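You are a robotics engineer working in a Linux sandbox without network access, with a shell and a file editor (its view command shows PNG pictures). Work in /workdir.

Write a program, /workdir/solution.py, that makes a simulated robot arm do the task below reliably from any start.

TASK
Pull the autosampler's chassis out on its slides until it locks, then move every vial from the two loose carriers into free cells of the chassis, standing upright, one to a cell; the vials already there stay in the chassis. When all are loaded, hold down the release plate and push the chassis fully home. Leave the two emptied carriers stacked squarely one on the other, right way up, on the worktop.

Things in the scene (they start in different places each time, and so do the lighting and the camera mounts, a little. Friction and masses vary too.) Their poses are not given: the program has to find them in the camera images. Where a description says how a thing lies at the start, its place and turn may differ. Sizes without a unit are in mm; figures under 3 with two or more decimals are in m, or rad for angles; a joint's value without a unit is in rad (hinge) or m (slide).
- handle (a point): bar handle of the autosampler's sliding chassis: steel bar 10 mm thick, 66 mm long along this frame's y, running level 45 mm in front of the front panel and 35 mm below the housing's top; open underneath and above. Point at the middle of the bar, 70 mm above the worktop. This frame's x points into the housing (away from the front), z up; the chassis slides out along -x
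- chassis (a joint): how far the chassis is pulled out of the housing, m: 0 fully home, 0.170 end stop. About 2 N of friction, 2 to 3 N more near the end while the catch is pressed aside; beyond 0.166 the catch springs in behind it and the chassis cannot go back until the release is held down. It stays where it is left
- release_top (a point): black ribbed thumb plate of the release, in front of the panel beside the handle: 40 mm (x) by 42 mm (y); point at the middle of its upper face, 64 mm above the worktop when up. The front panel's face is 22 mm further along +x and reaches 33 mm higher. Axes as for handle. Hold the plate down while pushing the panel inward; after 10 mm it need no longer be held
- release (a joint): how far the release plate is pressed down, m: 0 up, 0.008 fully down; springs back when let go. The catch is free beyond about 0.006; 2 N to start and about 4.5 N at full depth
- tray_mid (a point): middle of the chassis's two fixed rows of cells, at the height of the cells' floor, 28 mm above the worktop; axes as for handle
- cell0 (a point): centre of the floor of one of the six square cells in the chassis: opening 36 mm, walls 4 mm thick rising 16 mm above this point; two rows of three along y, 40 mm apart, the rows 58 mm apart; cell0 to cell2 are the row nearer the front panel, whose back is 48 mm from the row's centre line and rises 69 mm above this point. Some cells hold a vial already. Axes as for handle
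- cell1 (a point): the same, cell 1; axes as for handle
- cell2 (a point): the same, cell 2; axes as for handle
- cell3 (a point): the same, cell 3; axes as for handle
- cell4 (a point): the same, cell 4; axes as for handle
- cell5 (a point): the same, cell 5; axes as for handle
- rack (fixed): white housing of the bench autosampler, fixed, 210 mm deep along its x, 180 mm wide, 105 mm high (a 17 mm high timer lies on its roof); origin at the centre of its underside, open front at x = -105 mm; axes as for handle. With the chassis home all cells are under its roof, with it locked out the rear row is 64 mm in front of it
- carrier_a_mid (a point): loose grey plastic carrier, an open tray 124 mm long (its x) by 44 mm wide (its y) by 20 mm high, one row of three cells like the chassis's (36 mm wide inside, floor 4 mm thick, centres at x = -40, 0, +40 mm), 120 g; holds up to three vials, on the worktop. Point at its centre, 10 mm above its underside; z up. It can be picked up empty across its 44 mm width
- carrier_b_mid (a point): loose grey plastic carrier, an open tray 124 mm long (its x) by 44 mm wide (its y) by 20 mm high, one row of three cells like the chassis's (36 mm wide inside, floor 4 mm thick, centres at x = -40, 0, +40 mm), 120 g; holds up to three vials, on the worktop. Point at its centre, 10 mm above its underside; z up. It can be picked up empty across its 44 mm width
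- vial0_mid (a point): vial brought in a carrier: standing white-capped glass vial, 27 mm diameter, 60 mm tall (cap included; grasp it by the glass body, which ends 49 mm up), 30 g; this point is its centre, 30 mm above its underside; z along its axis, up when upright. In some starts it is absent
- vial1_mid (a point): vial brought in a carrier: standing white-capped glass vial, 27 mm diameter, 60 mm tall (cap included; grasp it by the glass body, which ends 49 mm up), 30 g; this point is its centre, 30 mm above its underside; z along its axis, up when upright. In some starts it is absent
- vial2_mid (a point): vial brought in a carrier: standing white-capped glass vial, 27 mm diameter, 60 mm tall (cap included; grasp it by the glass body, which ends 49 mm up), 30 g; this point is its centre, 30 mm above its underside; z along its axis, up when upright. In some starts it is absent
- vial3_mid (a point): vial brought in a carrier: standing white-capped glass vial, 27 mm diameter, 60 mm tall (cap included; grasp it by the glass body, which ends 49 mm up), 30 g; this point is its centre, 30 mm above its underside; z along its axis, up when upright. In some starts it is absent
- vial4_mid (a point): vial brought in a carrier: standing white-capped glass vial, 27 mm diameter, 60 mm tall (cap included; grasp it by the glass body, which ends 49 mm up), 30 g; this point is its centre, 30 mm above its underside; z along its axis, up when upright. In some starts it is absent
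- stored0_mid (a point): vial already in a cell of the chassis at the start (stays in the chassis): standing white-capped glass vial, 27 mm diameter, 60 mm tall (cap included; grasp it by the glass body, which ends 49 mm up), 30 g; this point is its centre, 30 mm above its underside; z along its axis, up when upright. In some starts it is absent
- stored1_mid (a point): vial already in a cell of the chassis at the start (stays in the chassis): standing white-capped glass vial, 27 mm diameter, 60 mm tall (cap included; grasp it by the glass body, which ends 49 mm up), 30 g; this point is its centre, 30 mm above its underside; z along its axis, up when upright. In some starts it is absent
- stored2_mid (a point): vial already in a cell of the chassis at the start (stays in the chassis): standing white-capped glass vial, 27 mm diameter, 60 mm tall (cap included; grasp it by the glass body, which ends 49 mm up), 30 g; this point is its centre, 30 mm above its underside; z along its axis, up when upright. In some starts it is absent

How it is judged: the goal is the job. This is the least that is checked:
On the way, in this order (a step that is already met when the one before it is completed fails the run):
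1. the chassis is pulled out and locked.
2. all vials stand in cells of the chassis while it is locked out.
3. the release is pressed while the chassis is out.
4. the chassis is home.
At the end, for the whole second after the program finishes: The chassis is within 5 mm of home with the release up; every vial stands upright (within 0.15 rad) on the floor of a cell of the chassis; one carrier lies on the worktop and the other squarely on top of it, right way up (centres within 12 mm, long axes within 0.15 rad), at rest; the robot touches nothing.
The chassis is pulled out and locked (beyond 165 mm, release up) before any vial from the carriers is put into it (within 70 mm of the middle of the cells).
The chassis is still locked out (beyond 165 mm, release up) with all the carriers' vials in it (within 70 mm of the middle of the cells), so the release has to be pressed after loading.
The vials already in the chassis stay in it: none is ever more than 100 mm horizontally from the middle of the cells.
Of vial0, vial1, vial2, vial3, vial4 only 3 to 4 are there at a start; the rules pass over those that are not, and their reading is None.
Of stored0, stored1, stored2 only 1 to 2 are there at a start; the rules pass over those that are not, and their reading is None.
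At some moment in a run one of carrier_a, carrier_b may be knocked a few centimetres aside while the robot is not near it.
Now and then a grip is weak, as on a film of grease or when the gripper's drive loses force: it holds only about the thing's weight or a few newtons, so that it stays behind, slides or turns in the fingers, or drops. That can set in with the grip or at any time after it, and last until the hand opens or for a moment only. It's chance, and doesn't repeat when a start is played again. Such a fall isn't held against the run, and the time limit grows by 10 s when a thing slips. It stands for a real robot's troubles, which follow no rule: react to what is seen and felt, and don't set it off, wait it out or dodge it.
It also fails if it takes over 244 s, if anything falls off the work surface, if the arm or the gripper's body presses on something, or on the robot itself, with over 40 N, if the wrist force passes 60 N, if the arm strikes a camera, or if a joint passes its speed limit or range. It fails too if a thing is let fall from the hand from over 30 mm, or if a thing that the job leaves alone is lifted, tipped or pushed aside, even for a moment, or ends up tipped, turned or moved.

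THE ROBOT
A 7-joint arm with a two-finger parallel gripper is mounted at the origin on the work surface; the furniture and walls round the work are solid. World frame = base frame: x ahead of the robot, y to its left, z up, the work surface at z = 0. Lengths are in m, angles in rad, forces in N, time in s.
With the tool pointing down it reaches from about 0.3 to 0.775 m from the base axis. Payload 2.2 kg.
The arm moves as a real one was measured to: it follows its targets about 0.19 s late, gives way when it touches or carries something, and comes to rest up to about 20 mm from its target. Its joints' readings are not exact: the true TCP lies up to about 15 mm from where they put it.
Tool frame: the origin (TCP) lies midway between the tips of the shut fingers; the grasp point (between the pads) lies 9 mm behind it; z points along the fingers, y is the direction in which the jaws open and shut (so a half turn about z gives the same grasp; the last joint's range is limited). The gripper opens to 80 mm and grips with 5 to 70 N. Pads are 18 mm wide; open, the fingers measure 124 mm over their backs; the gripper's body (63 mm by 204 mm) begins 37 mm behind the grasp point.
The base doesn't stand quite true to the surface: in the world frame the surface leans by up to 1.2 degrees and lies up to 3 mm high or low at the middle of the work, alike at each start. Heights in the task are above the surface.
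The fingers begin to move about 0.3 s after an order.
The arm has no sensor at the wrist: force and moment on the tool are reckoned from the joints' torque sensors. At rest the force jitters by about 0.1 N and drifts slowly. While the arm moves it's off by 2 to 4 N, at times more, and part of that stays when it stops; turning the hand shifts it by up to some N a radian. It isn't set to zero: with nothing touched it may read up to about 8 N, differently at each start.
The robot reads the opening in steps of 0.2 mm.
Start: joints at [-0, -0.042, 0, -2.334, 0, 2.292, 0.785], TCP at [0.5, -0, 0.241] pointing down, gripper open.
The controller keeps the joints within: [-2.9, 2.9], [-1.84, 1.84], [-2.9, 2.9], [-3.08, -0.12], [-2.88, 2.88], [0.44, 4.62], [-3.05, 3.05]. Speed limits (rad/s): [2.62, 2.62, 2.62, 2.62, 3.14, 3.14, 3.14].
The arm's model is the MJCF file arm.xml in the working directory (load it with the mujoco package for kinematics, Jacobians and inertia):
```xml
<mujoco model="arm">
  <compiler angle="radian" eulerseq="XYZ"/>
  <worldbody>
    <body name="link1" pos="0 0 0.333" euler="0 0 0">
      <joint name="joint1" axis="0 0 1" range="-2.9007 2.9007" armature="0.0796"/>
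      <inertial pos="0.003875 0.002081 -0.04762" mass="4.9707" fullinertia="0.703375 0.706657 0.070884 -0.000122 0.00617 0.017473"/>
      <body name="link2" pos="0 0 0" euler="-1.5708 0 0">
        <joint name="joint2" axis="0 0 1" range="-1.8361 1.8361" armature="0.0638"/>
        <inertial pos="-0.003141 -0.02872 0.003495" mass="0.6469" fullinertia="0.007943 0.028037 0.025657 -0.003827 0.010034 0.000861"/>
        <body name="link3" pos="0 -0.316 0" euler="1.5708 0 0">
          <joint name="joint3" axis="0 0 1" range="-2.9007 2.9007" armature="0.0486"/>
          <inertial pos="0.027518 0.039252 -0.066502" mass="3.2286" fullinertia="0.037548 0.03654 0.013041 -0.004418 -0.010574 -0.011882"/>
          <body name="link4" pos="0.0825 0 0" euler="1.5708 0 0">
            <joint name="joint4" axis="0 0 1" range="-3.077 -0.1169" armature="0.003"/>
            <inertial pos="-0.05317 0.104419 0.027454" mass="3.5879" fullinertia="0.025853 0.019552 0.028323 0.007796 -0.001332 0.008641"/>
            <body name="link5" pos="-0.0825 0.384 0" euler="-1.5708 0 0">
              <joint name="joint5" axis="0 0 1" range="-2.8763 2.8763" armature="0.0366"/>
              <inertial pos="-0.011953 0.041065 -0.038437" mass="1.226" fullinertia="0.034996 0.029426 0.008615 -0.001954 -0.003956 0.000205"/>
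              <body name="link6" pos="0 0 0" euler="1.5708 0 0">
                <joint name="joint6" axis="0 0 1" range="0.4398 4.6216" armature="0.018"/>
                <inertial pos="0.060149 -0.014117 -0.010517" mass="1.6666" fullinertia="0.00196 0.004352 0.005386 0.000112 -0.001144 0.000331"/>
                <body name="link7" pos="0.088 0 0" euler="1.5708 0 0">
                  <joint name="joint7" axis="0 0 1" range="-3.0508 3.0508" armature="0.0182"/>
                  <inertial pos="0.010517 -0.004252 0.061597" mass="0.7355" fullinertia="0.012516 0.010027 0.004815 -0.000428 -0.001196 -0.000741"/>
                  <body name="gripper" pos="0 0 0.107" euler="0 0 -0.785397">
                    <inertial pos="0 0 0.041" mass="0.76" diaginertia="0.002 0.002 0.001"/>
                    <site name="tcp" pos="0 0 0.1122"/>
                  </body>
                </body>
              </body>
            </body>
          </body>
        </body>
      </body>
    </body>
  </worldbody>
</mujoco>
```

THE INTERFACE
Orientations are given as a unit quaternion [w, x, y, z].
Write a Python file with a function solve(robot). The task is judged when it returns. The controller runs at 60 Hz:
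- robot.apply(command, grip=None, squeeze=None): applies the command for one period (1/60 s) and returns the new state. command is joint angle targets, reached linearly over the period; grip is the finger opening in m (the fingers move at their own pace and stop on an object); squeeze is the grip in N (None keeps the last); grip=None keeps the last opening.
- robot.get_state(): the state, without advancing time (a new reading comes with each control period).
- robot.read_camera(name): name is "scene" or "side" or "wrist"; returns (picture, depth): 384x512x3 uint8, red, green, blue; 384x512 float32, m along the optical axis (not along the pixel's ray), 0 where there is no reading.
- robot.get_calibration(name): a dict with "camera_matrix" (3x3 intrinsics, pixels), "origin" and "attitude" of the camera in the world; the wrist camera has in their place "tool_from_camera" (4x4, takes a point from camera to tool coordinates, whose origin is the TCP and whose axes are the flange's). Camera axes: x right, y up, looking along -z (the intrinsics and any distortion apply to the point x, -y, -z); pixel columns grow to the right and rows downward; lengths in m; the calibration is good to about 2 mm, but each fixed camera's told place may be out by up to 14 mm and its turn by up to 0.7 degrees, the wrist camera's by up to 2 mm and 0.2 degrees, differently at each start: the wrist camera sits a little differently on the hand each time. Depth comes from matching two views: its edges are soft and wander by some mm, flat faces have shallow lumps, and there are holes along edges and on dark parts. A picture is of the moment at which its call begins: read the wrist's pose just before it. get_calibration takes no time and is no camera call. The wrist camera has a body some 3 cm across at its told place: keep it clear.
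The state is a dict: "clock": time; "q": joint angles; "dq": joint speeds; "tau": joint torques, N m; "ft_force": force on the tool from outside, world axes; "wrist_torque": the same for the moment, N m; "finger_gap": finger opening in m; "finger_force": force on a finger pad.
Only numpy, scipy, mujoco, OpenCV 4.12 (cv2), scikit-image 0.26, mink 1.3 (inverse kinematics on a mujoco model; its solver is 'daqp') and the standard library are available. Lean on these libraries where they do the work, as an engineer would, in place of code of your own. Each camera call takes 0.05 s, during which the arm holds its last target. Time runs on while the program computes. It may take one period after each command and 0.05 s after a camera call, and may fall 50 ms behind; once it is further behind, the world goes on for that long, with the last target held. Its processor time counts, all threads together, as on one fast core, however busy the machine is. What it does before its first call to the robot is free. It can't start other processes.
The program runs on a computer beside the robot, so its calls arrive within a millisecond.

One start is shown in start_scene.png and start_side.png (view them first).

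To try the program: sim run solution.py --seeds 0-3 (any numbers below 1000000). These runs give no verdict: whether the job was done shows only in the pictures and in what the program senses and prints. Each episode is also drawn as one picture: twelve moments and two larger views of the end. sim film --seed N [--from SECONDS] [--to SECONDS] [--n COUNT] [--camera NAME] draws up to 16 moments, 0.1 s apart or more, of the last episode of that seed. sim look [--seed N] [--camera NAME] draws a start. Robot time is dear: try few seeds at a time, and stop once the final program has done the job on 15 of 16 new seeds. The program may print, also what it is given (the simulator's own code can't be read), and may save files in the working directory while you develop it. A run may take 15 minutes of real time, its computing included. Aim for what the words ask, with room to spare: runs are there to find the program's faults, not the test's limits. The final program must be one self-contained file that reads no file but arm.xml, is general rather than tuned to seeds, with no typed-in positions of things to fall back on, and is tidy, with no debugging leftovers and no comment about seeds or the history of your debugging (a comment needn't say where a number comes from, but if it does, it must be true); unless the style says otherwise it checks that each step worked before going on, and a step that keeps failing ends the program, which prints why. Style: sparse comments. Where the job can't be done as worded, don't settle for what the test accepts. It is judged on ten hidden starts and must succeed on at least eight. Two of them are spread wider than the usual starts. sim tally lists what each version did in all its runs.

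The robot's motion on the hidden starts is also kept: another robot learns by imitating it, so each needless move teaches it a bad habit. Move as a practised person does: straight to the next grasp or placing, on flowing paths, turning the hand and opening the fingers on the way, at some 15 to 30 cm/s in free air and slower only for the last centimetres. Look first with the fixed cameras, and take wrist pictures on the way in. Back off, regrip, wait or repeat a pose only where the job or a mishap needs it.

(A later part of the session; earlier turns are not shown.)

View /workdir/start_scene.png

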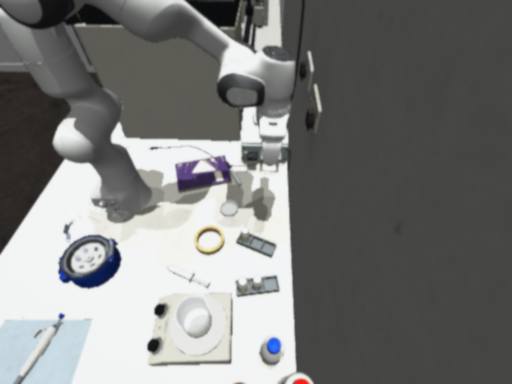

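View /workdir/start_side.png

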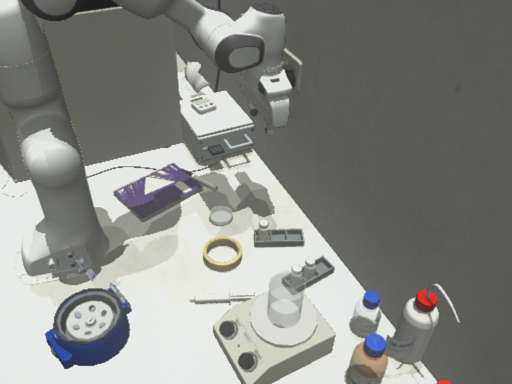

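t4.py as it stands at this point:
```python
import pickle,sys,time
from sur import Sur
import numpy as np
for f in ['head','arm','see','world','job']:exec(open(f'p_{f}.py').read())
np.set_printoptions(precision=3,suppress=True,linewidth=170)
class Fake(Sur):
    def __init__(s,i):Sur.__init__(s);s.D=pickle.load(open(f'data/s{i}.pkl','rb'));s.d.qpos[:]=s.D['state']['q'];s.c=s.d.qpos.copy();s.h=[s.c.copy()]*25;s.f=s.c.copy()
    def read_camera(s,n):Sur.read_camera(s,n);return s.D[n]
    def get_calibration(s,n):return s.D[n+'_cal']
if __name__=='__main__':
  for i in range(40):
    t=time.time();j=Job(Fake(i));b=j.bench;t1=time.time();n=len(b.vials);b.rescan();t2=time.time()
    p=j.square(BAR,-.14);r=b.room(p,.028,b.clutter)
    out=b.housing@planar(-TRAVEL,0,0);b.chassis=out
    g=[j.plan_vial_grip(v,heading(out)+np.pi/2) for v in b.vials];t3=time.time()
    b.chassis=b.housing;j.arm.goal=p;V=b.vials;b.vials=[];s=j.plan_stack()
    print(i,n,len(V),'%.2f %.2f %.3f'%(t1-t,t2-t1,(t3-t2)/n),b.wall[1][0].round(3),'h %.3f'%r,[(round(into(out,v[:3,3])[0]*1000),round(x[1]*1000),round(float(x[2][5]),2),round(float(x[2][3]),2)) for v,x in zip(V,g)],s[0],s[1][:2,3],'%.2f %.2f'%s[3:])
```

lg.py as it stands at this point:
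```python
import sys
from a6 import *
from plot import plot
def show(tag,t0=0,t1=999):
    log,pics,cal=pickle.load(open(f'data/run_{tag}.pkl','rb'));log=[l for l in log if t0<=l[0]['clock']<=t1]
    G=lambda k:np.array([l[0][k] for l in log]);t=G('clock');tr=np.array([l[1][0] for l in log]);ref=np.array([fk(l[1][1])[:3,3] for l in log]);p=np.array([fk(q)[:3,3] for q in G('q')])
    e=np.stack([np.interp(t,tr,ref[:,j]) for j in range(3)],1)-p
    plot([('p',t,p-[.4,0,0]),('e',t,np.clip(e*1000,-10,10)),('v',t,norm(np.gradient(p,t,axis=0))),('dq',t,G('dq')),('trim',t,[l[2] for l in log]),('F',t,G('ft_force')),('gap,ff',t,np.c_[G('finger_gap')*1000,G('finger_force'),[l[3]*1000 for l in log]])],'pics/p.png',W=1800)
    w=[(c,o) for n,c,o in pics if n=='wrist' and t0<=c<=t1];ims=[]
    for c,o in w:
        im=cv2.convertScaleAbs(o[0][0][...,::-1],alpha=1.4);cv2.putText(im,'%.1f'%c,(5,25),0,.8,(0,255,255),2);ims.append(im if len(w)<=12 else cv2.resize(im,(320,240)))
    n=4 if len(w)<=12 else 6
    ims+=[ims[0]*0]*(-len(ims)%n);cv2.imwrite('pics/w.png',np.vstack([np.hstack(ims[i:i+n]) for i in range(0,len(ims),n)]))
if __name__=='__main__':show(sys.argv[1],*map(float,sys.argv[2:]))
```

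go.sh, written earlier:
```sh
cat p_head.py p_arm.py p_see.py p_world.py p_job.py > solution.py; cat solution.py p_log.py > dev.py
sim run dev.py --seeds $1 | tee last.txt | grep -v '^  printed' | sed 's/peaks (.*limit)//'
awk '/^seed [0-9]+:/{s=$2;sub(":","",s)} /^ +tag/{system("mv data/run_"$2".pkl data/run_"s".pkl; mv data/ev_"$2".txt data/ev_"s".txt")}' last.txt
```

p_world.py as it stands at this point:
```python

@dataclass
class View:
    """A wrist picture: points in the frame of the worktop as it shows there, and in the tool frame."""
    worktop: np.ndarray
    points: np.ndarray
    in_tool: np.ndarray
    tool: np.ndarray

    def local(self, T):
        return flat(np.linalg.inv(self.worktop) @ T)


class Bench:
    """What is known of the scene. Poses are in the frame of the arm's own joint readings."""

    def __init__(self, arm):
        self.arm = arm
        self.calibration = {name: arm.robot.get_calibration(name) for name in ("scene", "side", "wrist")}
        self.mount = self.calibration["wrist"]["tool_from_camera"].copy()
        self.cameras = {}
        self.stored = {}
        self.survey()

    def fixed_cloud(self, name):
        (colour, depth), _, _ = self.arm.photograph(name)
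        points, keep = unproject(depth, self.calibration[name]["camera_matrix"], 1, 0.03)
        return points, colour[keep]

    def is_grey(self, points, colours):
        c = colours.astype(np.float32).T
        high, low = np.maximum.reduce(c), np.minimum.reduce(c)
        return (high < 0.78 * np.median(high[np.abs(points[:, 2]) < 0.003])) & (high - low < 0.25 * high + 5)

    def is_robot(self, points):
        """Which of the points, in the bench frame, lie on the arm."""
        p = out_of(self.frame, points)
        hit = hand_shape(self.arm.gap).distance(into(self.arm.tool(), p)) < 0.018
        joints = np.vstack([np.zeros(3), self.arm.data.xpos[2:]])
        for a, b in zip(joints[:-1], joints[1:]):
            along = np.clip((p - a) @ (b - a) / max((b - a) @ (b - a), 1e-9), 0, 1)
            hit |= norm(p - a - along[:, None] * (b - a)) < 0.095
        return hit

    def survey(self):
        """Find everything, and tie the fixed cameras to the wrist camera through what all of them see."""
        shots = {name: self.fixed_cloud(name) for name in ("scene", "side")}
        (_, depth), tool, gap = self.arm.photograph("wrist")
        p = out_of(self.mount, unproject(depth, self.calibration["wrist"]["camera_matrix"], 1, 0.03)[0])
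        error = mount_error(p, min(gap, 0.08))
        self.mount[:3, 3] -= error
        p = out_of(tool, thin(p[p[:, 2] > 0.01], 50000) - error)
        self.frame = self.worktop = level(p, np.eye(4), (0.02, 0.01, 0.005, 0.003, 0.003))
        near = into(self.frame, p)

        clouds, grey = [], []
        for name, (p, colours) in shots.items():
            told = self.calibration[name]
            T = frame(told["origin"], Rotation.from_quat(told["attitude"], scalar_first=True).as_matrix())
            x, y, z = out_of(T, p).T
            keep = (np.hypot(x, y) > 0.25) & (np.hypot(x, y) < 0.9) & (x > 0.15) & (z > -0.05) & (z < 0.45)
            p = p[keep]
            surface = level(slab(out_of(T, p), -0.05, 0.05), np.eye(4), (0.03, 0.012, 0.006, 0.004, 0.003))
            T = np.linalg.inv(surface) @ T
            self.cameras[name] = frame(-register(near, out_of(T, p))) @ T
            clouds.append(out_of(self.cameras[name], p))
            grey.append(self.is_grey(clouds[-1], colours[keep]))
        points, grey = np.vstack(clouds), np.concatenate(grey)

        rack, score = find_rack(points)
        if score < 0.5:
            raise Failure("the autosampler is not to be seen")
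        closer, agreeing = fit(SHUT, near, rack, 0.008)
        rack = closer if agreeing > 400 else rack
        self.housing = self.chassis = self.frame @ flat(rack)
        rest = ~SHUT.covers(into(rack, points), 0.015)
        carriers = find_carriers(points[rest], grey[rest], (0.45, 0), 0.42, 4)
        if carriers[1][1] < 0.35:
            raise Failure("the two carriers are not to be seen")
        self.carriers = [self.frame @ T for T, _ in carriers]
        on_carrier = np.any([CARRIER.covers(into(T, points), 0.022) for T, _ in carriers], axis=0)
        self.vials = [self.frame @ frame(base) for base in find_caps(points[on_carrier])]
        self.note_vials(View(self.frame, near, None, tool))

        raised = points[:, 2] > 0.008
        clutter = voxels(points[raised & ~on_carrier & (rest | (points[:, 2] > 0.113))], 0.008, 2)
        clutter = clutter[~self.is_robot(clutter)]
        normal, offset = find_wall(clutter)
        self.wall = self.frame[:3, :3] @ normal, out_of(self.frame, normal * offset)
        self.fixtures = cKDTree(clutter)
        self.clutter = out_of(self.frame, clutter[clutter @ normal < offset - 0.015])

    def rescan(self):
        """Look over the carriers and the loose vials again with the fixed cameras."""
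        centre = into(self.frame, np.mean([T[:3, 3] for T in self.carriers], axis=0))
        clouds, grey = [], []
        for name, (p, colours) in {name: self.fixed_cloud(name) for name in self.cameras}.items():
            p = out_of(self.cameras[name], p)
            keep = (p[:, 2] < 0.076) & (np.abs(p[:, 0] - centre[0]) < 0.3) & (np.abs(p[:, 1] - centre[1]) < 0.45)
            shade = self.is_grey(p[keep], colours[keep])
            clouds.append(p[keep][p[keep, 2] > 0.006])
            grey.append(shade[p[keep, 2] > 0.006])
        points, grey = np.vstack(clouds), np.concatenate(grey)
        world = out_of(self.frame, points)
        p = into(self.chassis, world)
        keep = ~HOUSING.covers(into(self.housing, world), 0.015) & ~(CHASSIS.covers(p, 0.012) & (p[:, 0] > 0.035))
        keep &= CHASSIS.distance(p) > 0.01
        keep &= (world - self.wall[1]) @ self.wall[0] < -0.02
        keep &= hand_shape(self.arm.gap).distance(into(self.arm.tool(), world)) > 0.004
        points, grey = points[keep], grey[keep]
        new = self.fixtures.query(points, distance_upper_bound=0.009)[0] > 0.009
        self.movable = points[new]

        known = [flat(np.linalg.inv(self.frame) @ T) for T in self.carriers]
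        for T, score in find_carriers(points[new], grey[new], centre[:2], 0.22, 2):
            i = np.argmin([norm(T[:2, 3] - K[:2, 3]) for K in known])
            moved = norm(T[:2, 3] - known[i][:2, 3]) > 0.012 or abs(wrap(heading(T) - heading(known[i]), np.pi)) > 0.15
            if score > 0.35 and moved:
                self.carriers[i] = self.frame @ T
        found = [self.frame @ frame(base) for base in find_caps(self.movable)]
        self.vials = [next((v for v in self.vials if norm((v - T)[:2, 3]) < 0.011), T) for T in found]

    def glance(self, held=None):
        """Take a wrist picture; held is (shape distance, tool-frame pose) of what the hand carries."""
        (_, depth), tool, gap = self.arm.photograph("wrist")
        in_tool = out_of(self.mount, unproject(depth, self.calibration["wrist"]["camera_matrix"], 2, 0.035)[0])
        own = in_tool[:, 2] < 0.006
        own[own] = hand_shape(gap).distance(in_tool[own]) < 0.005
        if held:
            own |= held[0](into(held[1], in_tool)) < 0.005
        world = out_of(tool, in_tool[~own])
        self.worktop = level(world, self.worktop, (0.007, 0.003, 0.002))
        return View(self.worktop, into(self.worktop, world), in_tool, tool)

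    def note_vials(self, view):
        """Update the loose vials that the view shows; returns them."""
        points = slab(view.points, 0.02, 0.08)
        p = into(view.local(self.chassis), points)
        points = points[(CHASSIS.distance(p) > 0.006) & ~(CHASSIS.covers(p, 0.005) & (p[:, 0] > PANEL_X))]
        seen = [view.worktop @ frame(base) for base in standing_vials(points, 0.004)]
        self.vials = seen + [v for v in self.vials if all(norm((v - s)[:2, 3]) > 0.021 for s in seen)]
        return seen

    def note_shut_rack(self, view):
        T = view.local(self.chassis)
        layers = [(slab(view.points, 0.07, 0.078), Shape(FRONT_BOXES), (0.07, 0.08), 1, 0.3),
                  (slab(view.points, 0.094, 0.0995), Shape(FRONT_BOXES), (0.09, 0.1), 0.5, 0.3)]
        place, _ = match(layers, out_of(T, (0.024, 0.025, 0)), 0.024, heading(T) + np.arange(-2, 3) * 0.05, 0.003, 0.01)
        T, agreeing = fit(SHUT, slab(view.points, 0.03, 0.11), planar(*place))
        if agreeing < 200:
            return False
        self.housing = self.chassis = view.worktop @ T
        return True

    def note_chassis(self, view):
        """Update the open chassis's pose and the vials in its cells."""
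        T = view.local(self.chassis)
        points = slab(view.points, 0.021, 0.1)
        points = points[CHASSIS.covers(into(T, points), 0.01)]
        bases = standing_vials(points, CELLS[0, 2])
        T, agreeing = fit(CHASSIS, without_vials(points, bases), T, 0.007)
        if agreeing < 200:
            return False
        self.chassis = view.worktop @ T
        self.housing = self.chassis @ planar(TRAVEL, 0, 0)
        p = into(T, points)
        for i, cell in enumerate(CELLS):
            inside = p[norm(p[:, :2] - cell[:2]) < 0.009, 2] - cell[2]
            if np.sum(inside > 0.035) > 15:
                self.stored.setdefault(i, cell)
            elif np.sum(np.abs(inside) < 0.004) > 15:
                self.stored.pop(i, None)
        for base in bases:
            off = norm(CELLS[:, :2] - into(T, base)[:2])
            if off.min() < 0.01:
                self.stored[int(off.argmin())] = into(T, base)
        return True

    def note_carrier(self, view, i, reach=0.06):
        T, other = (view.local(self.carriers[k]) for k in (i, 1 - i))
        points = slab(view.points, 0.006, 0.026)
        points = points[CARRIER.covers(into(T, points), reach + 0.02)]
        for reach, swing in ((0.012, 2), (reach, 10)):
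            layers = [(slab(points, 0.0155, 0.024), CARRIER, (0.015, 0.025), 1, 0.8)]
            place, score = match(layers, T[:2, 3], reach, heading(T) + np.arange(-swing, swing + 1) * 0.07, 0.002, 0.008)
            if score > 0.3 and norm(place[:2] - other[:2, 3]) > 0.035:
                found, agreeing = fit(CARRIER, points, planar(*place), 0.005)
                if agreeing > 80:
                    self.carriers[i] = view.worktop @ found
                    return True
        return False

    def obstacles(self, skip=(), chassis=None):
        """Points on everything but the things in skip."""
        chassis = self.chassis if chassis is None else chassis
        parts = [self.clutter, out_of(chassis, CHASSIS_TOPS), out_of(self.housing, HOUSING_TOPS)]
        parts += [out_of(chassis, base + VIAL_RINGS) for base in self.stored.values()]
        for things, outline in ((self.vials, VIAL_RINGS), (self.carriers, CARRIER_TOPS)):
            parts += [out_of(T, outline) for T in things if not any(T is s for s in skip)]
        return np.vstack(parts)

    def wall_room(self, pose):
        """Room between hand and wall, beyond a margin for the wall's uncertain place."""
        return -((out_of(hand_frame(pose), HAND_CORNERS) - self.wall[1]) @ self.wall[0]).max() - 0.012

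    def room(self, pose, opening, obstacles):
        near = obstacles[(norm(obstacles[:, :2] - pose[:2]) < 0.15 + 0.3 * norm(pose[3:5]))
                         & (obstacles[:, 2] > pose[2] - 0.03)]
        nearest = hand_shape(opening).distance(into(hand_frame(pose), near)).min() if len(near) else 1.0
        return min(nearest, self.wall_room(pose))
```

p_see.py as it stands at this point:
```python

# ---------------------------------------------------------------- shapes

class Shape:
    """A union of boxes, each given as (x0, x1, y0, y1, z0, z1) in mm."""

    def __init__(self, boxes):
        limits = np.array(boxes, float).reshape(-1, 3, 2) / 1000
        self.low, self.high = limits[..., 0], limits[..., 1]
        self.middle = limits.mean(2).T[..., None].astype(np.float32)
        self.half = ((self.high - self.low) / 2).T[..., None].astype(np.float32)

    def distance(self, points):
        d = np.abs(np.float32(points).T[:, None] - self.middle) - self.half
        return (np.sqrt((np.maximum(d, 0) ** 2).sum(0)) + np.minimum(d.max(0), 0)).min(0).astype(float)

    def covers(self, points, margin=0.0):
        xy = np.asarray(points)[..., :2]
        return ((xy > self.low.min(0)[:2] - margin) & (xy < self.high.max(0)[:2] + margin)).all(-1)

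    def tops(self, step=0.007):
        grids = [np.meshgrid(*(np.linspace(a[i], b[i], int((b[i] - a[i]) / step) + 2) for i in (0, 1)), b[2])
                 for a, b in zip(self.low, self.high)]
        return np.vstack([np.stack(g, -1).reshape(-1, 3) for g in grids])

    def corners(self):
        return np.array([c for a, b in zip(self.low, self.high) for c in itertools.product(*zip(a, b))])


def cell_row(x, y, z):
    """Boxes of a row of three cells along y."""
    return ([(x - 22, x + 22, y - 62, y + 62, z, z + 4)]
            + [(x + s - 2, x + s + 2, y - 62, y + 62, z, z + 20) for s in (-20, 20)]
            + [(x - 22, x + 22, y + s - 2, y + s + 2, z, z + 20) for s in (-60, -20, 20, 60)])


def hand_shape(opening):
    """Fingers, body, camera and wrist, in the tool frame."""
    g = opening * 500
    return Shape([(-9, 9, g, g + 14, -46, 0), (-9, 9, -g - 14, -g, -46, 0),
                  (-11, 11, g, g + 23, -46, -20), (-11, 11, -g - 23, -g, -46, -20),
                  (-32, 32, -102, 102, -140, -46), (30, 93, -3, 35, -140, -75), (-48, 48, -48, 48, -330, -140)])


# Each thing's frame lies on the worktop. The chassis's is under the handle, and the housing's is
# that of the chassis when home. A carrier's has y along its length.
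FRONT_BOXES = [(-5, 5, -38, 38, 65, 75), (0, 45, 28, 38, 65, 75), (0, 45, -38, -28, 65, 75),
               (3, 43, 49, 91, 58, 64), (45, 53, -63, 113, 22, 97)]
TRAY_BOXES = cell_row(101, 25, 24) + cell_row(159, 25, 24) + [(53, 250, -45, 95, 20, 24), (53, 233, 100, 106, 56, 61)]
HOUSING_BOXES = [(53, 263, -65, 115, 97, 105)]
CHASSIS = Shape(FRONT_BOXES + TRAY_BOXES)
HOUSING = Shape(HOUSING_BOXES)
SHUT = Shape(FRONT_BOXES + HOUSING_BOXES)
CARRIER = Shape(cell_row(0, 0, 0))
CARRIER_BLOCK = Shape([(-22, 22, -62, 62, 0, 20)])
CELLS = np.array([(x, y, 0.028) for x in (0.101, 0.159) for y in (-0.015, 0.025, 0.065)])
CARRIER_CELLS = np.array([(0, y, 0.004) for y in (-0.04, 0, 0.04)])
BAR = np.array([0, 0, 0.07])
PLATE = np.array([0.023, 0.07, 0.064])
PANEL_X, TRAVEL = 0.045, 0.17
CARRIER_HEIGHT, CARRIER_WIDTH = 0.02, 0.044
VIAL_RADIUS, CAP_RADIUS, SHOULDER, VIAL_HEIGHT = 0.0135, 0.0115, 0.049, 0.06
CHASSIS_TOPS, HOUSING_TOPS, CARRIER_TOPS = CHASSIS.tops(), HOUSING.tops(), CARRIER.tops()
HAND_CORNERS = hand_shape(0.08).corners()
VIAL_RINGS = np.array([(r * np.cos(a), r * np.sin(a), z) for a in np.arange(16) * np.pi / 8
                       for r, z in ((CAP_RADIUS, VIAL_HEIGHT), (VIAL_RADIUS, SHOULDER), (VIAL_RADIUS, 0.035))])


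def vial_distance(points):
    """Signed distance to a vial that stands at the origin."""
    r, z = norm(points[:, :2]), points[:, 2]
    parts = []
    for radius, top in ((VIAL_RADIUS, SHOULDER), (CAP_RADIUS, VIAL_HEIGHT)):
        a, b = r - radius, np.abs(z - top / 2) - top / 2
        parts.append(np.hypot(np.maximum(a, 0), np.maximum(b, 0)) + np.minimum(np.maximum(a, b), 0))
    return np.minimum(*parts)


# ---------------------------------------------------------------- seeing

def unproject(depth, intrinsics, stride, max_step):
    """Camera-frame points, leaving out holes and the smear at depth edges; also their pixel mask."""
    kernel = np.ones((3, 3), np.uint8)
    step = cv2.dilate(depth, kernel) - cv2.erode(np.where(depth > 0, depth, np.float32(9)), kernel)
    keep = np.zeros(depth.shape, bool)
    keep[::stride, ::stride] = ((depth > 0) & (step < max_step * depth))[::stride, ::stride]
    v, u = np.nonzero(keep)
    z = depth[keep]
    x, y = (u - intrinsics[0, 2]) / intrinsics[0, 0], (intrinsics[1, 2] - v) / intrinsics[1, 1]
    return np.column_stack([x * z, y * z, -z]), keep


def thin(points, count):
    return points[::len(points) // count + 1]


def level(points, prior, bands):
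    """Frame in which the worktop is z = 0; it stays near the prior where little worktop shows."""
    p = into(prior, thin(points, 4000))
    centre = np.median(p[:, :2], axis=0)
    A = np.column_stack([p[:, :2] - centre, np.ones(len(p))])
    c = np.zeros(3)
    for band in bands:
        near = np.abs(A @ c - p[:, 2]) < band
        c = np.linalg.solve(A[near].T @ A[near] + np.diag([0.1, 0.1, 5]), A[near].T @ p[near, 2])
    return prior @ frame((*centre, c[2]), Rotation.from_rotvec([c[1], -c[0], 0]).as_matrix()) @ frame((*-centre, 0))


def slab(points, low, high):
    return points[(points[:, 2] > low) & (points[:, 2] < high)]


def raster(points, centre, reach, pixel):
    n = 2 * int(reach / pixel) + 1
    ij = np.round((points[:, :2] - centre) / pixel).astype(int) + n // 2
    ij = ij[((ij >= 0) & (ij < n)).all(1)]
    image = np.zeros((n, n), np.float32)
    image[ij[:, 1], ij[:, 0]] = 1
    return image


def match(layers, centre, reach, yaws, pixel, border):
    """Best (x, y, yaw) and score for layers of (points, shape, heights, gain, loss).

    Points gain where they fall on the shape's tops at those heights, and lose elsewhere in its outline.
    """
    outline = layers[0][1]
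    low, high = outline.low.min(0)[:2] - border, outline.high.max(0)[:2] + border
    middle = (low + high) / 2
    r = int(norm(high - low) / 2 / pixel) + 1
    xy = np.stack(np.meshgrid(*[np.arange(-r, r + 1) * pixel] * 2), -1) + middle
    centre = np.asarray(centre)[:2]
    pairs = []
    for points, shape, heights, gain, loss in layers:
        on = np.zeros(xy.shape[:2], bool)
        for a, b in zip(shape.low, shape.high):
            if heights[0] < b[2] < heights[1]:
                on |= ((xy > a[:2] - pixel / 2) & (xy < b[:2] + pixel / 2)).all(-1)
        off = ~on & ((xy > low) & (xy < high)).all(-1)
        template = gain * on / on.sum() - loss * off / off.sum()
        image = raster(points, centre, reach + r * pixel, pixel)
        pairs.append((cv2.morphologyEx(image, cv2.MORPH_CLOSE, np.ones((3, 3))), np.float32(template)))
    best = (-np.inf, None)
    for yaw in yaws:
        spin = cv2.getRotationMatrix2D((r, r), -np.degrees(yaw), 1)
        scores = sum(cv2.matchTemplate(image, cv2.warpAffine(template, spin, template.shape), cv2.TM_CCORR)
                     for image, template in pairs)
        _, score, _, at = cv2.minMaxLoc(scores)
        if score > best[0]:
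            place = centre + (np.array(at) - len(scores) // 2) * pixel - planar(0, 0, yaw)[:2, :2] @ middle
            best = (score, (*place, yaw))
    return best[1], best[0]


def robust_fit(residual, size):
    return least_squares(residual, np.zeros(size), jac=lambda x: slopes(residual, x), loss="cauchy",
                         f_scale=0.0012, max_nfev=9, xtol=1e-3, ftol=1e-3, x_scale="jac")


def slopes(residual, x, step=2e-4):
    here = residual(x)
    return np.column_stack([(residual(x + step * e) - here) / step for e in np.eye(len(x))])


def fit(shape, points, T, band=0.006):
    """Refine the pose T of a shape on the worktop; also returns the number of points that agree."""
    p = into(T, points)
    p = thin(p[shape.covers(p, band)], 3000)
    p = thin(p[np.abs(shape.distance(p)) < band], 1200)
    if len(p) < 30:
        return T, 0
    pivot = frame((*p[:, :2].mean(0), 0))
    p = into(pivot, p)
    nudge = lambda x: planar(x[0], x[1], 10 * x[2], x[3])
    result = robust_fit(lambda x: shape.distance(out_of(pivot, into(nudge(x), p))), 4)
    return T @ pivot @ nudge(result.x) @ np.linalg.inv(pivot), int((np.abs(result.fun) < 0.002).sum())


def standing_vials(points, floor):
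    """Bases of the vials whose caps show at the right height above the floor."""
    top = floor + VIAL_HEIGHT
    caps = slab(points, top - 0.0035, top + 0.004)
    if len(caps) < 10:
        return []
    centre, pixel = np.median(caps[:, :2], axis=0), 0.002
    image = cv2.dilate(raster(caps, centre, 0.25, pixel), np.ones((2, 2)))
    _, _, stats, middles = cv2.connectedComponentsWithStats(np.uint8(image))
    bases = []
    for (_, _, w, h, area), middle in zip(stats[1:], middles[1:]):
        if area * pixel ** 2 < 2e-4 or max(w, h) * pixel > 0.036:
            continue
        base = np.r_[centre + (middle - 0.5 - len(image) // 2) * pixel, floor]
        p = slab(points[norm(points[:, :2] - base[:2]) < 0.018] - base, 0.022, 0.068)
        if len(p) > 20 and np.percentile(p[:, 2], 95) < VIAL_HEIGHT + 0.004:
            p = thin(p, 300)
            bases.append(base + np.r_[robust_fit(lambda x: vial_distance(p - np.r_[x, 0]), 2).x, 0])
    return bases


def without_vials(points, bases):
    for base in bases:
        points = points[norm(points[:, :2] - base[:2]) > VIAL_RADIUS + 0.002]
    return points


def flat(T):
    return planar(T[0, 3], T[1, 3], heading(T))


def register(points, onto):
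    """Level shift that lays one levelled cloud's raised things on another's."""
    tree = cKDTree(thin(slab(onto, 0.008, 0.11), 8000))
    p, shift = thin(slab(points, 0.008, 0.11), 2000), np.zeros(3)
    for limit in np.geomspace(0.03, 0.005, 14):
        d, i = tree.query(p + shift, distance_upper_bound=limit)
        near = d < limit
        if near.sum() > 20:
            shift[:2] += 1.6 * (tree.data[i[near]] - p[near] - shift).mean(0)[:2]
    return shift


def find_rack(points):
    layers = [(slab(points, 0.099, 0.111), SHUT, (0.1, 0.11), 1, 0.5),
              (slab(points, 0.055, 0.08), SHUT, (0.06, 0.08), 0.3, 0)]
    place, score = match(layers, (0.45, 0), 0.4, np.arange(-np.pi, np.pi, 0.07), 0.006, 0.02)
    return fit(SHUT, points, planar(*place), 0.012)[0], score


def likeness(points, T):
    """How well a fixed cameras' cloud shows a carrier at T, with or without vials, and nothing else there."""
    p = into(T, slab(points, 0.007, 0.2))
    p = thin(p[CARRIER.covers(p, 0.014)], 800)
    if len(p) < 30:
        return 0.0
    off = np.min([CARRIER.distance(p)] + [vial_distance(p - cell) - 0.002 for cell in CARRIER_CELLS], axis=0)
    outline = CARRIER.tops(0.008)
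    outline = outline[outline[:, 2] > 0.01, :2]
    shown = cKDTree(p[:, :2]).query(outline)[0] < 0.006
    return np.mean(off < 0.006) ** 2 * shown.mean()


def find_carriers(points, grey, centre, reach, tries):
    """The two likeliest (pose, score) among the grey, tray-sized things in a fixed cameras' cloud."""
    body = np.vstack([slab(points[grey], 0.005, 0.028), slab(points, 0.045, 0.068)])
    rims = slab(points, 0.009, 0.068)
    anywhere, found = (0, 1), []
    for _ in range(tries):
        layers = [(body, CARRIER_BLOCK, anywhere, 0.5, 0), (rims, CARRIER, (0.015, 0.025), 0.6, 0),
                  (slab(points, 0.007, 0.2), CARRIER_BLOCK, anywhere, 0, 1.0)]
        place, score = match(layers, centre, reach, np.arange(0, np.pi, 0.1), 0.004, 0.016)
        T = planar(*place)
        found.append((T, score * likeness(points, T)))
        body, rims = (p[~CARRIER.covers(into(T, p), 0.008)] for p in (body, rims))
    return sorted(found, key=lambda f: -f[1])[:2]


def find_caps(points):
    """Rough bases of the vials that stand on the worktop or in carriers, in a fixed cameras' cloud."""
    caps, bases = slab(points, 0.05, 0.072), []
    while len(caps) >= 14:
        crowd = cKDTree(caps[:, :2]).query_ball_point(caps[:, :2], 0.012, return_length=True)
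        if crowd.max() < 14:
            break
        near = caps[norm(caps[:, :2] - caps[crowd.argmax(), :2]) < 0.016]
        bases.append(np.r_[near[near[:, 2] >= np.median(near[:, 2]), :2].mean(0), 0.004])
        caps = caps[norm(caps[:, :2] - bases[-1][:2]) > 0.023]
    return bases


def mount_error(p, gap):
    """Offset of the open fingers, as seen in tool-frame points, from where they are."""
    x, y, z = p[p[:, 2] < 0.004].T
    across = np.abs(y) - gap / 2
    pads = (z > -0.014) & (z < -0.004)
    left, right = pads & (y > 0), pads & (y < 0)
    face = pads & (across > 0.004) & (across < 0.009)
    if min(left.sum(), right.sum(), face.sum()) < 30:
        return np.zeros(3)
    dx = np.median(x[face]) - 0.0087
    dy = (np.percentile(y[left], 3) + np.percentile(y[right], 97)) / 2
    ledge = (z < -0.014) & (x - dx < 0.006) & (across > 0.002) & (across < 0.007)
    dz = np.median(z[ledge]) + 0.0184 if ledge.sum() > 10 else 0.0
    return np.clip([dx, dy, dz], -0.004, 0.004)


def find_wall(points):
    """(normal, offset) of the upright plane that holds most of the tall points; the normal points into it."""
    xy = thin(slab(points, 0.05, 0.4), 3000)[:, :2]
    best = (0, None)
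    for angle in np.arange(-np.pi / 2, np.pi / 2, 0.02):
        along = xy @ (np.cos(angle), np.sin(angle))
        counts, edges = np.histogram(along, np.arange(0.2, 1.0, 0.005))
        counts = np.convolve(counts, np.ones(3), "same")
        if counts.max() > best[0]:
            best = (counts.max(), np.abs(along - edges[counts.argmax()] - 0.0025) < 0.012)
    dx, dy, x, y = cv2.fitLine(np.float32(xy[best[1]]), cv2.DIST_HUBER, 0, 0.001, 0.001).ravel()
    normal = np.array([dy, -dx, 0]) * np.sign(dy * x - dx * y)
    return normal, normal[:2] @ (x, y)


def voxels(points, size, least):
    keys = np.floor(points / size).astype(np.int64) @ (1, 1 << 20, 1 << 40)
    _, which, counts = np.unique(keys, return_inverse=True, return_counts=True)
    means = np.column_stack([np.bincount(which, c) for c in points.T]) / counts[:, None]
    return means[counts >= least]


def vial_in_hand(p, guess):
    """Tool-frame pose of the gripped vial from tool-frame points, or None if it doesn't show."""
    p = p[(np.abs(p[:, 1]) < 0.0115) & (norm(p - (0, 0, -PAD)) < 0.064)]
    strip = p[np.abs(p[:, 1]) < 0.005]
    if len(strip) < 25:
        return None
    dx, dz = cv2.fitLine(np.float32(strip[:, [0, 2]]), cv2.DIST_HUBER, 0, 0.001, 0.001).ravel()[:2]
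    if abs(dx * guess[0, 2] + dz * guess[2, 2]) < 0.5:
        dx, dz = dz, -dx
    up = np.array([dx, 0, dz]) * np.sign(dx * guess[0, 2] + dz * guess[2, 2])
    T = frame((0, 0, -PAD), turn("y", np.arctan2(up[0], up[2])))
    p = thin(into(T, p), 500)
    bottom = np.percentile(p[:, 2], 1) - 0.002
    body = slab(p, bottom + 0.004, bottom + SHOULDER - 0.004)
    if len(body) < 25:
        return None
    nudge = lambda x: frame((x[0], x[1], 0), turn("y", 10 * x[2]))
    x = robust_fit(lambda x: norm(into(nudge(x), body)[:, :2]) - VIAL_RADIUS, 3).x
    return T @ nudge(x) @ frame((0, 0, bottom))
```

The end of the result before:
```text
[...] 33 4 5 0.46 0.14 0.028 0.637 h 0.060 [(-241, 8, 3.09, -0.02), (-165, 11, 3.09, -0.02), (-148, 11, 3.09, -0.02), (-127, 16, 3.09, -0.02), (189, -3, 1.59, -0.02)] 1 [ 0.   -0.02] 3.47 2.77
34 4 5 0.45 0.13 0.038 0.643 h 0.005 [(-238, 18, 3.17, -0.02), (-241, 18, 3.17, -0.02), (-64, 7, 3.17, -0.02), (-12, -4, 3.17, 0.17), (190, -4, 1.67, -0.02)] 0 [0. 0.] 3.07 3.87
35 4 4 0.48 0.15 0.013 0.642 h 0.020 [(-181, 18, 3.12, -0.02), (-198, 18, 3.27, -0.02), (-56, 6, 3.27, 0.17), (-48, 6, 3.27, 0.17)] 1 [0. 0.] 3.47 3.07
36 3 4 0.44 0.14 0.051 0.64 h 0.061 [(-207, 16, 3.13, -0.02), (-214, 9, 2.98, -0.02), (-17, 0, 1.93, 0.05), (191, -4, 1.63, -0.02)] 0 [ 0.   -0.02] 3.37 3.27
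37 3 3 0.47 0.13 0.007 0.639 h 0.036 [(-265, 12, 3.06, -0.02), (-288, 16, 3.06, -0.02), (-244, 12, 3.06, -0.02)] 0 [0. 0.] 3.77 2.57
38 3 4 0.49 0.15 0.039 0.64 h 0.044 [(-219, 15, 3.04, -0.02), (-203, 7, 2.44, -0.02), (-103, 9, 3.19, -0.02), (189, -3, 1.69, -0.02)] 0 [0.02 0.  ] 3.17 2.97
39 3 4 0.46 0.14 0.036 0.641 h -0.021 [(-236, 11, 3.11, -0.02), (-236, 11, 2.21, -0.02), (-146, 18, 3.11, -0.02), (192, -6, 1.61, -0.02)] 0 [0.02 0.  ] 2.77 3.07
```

```bash
cd /workdir; python - <<'E'
s=open('p_world.py').read()
a=s.index("    def is_robot");b=s.index("    def survey")
s=s[:a]+s[b:]
s=s.replace('''        clutter = clutter[~self.is_robot(clutter)]
        normal, offset = find_wall(clutter)
''','''        normal, offset = find_wall(clutter)
        from_hand = hand_shape(gap).distance(into(tool, out_of(self.frame, clutter)))
        clutter = clutter[((clutter[:, 2] < 0.19) | (clutter @ normal > offset - 0.05)) & (from_hand > 0.035)]
''')
s=s.replace("keep &= CHASSIS.distance(p) > 0.01","keep &= ~(FRONT.covers(p, 0.012) & (p[:, 2] > 0.03))").replace("Shape(FRONT_BOXES)","FRONT")
open('p_world.py','w').write(s)
s=open('p_see.py').read()
s=s.replace("CHASSIS = Shape","FRONT = Shape(FRONT_BOXES)\nCHASSIS = Shape")
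open('p_see.py','w').write(s)
E
OMP_NUM_THREADS=1 python t4.py | cut -d' ' -f1-3,7-9 | paste - - - -; bash go.sh 2; cat data/ev_2.txt; python lg.py 2
```

```text
0 3 3 0.639 h 0.061	1 4 4 0.641 h 0.026	2 4 4 0.64 h 0.029	3 4 4 0.64 h 0.049
4 3 3 0.64 h 0.063	5 4 4 0.641 h 0.046	6 3 3 0.64 h 0.049	7 3 3 0.637 h 0.036
8 3 3 0.64 h 0.027	9 3 3 0.642 h 0.032	10 4 4 0.638 h 0.057	11 3 3 0.639 h 0.057
12 4 4 0.638 h 0.057	13 3 3 0.637 h 0.007	14 4 4 0.64 h 0.023	15 4 4 0.638 h 0.054
16 4 4 0.643 h 0.053	17 4 4 0.639 h 0.050	18 3 3 0.638 h -0.003	19 4 4 0.64 h 0.056
20 3 3 0.639 h 0.052	21 4 4 0.638 h 0.057	22 4 4 0.635 h 0.037	23 3 3 0.639 h 0.032
24 4 4 0.641 h 0.051	25 4 4 0.64 h 0.053	26 4 4 0.64 h 0.041	27 4 4 0.642 h 0.047
28 4 4 0.641 h 0.017	29 4 4 0.639 h 0.063	30 3 3 0.641 h -0.002	31 4 4 0.635 h 0.043
32 3 3 0.641 h 0.044	33 4 4 0.637 h 0.060	34 4 4 0.643 h 0.029	35 4 4 0.642 h 0.020
36 3 3 0.64 h 0.061	37 3 3 0.639 h 0.036	38 3 3 0.64 h 0.044	39 3 3 0.641 h 0.053
seed 2: stopped at 28.97 s: the force at the wrist passed 60 N (28.97 s, 1.55 s of it while the program computed)
  : {'wrist_N': 60.14, 'joint_speed': 0.63}
    pulled 0.17202525669711916 True
seed 2 drawn, picture: /workdir/pics/film_43_2.png
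1 run
cat: data/ev_2.txt: No such file or directory
Traceback (most recent call last):
  File "/workdir/lg.py", line 14, in <module>
    if __name__=='__main__':show(sys.argv[1],*map(float,sys.argv[2:]))
                            ~~~~^^^^^^^^^^^^^^^^^^^^^^^^^^^^^^^^^^^^^^
  File "/workdir/lg.py", line 5, in show
    log,pics,cal=pickle.load(open(f'data/run_{tag}.pkl','rb'));log=[l for l in log if t0<=l[0]['clock']<=t1]
                             ~~~~^^^^^^^^^^^^^^^^^^^^^^^^^^^^
FileNotFoundError: [Errno 2] No such file or directory: 'data/run_2.pkl'
```

View /workdir/pics/film_43_2.png

```bash
cd /workdir; ls -lt data | head -4; sim film --seed 2 --from 23 --to 29 --n 12 --camera side
```

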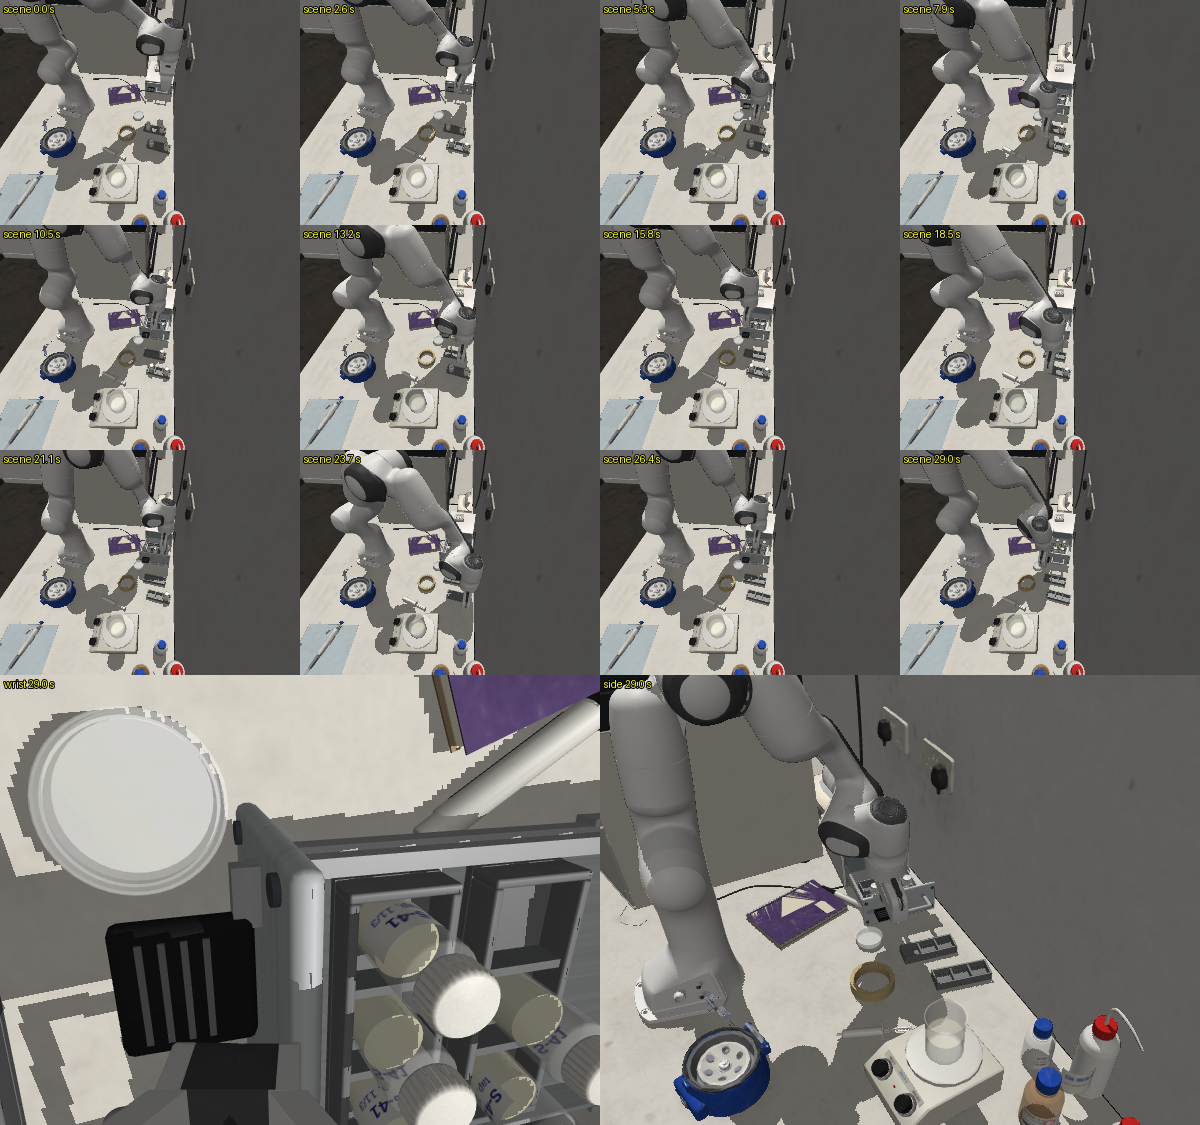

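```text
total 205320
-rw-r--r-- 1 agent agent  4130567 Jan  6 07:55 s39.pkl
-rw-r--r-- 1 agent agent  4130567 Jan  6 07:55 s38.pkl
-rw-r--r-- 1 agent agent  4130567 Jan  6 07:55 s37.pkl
picture: /workdir/pics/part_0_2.png
```

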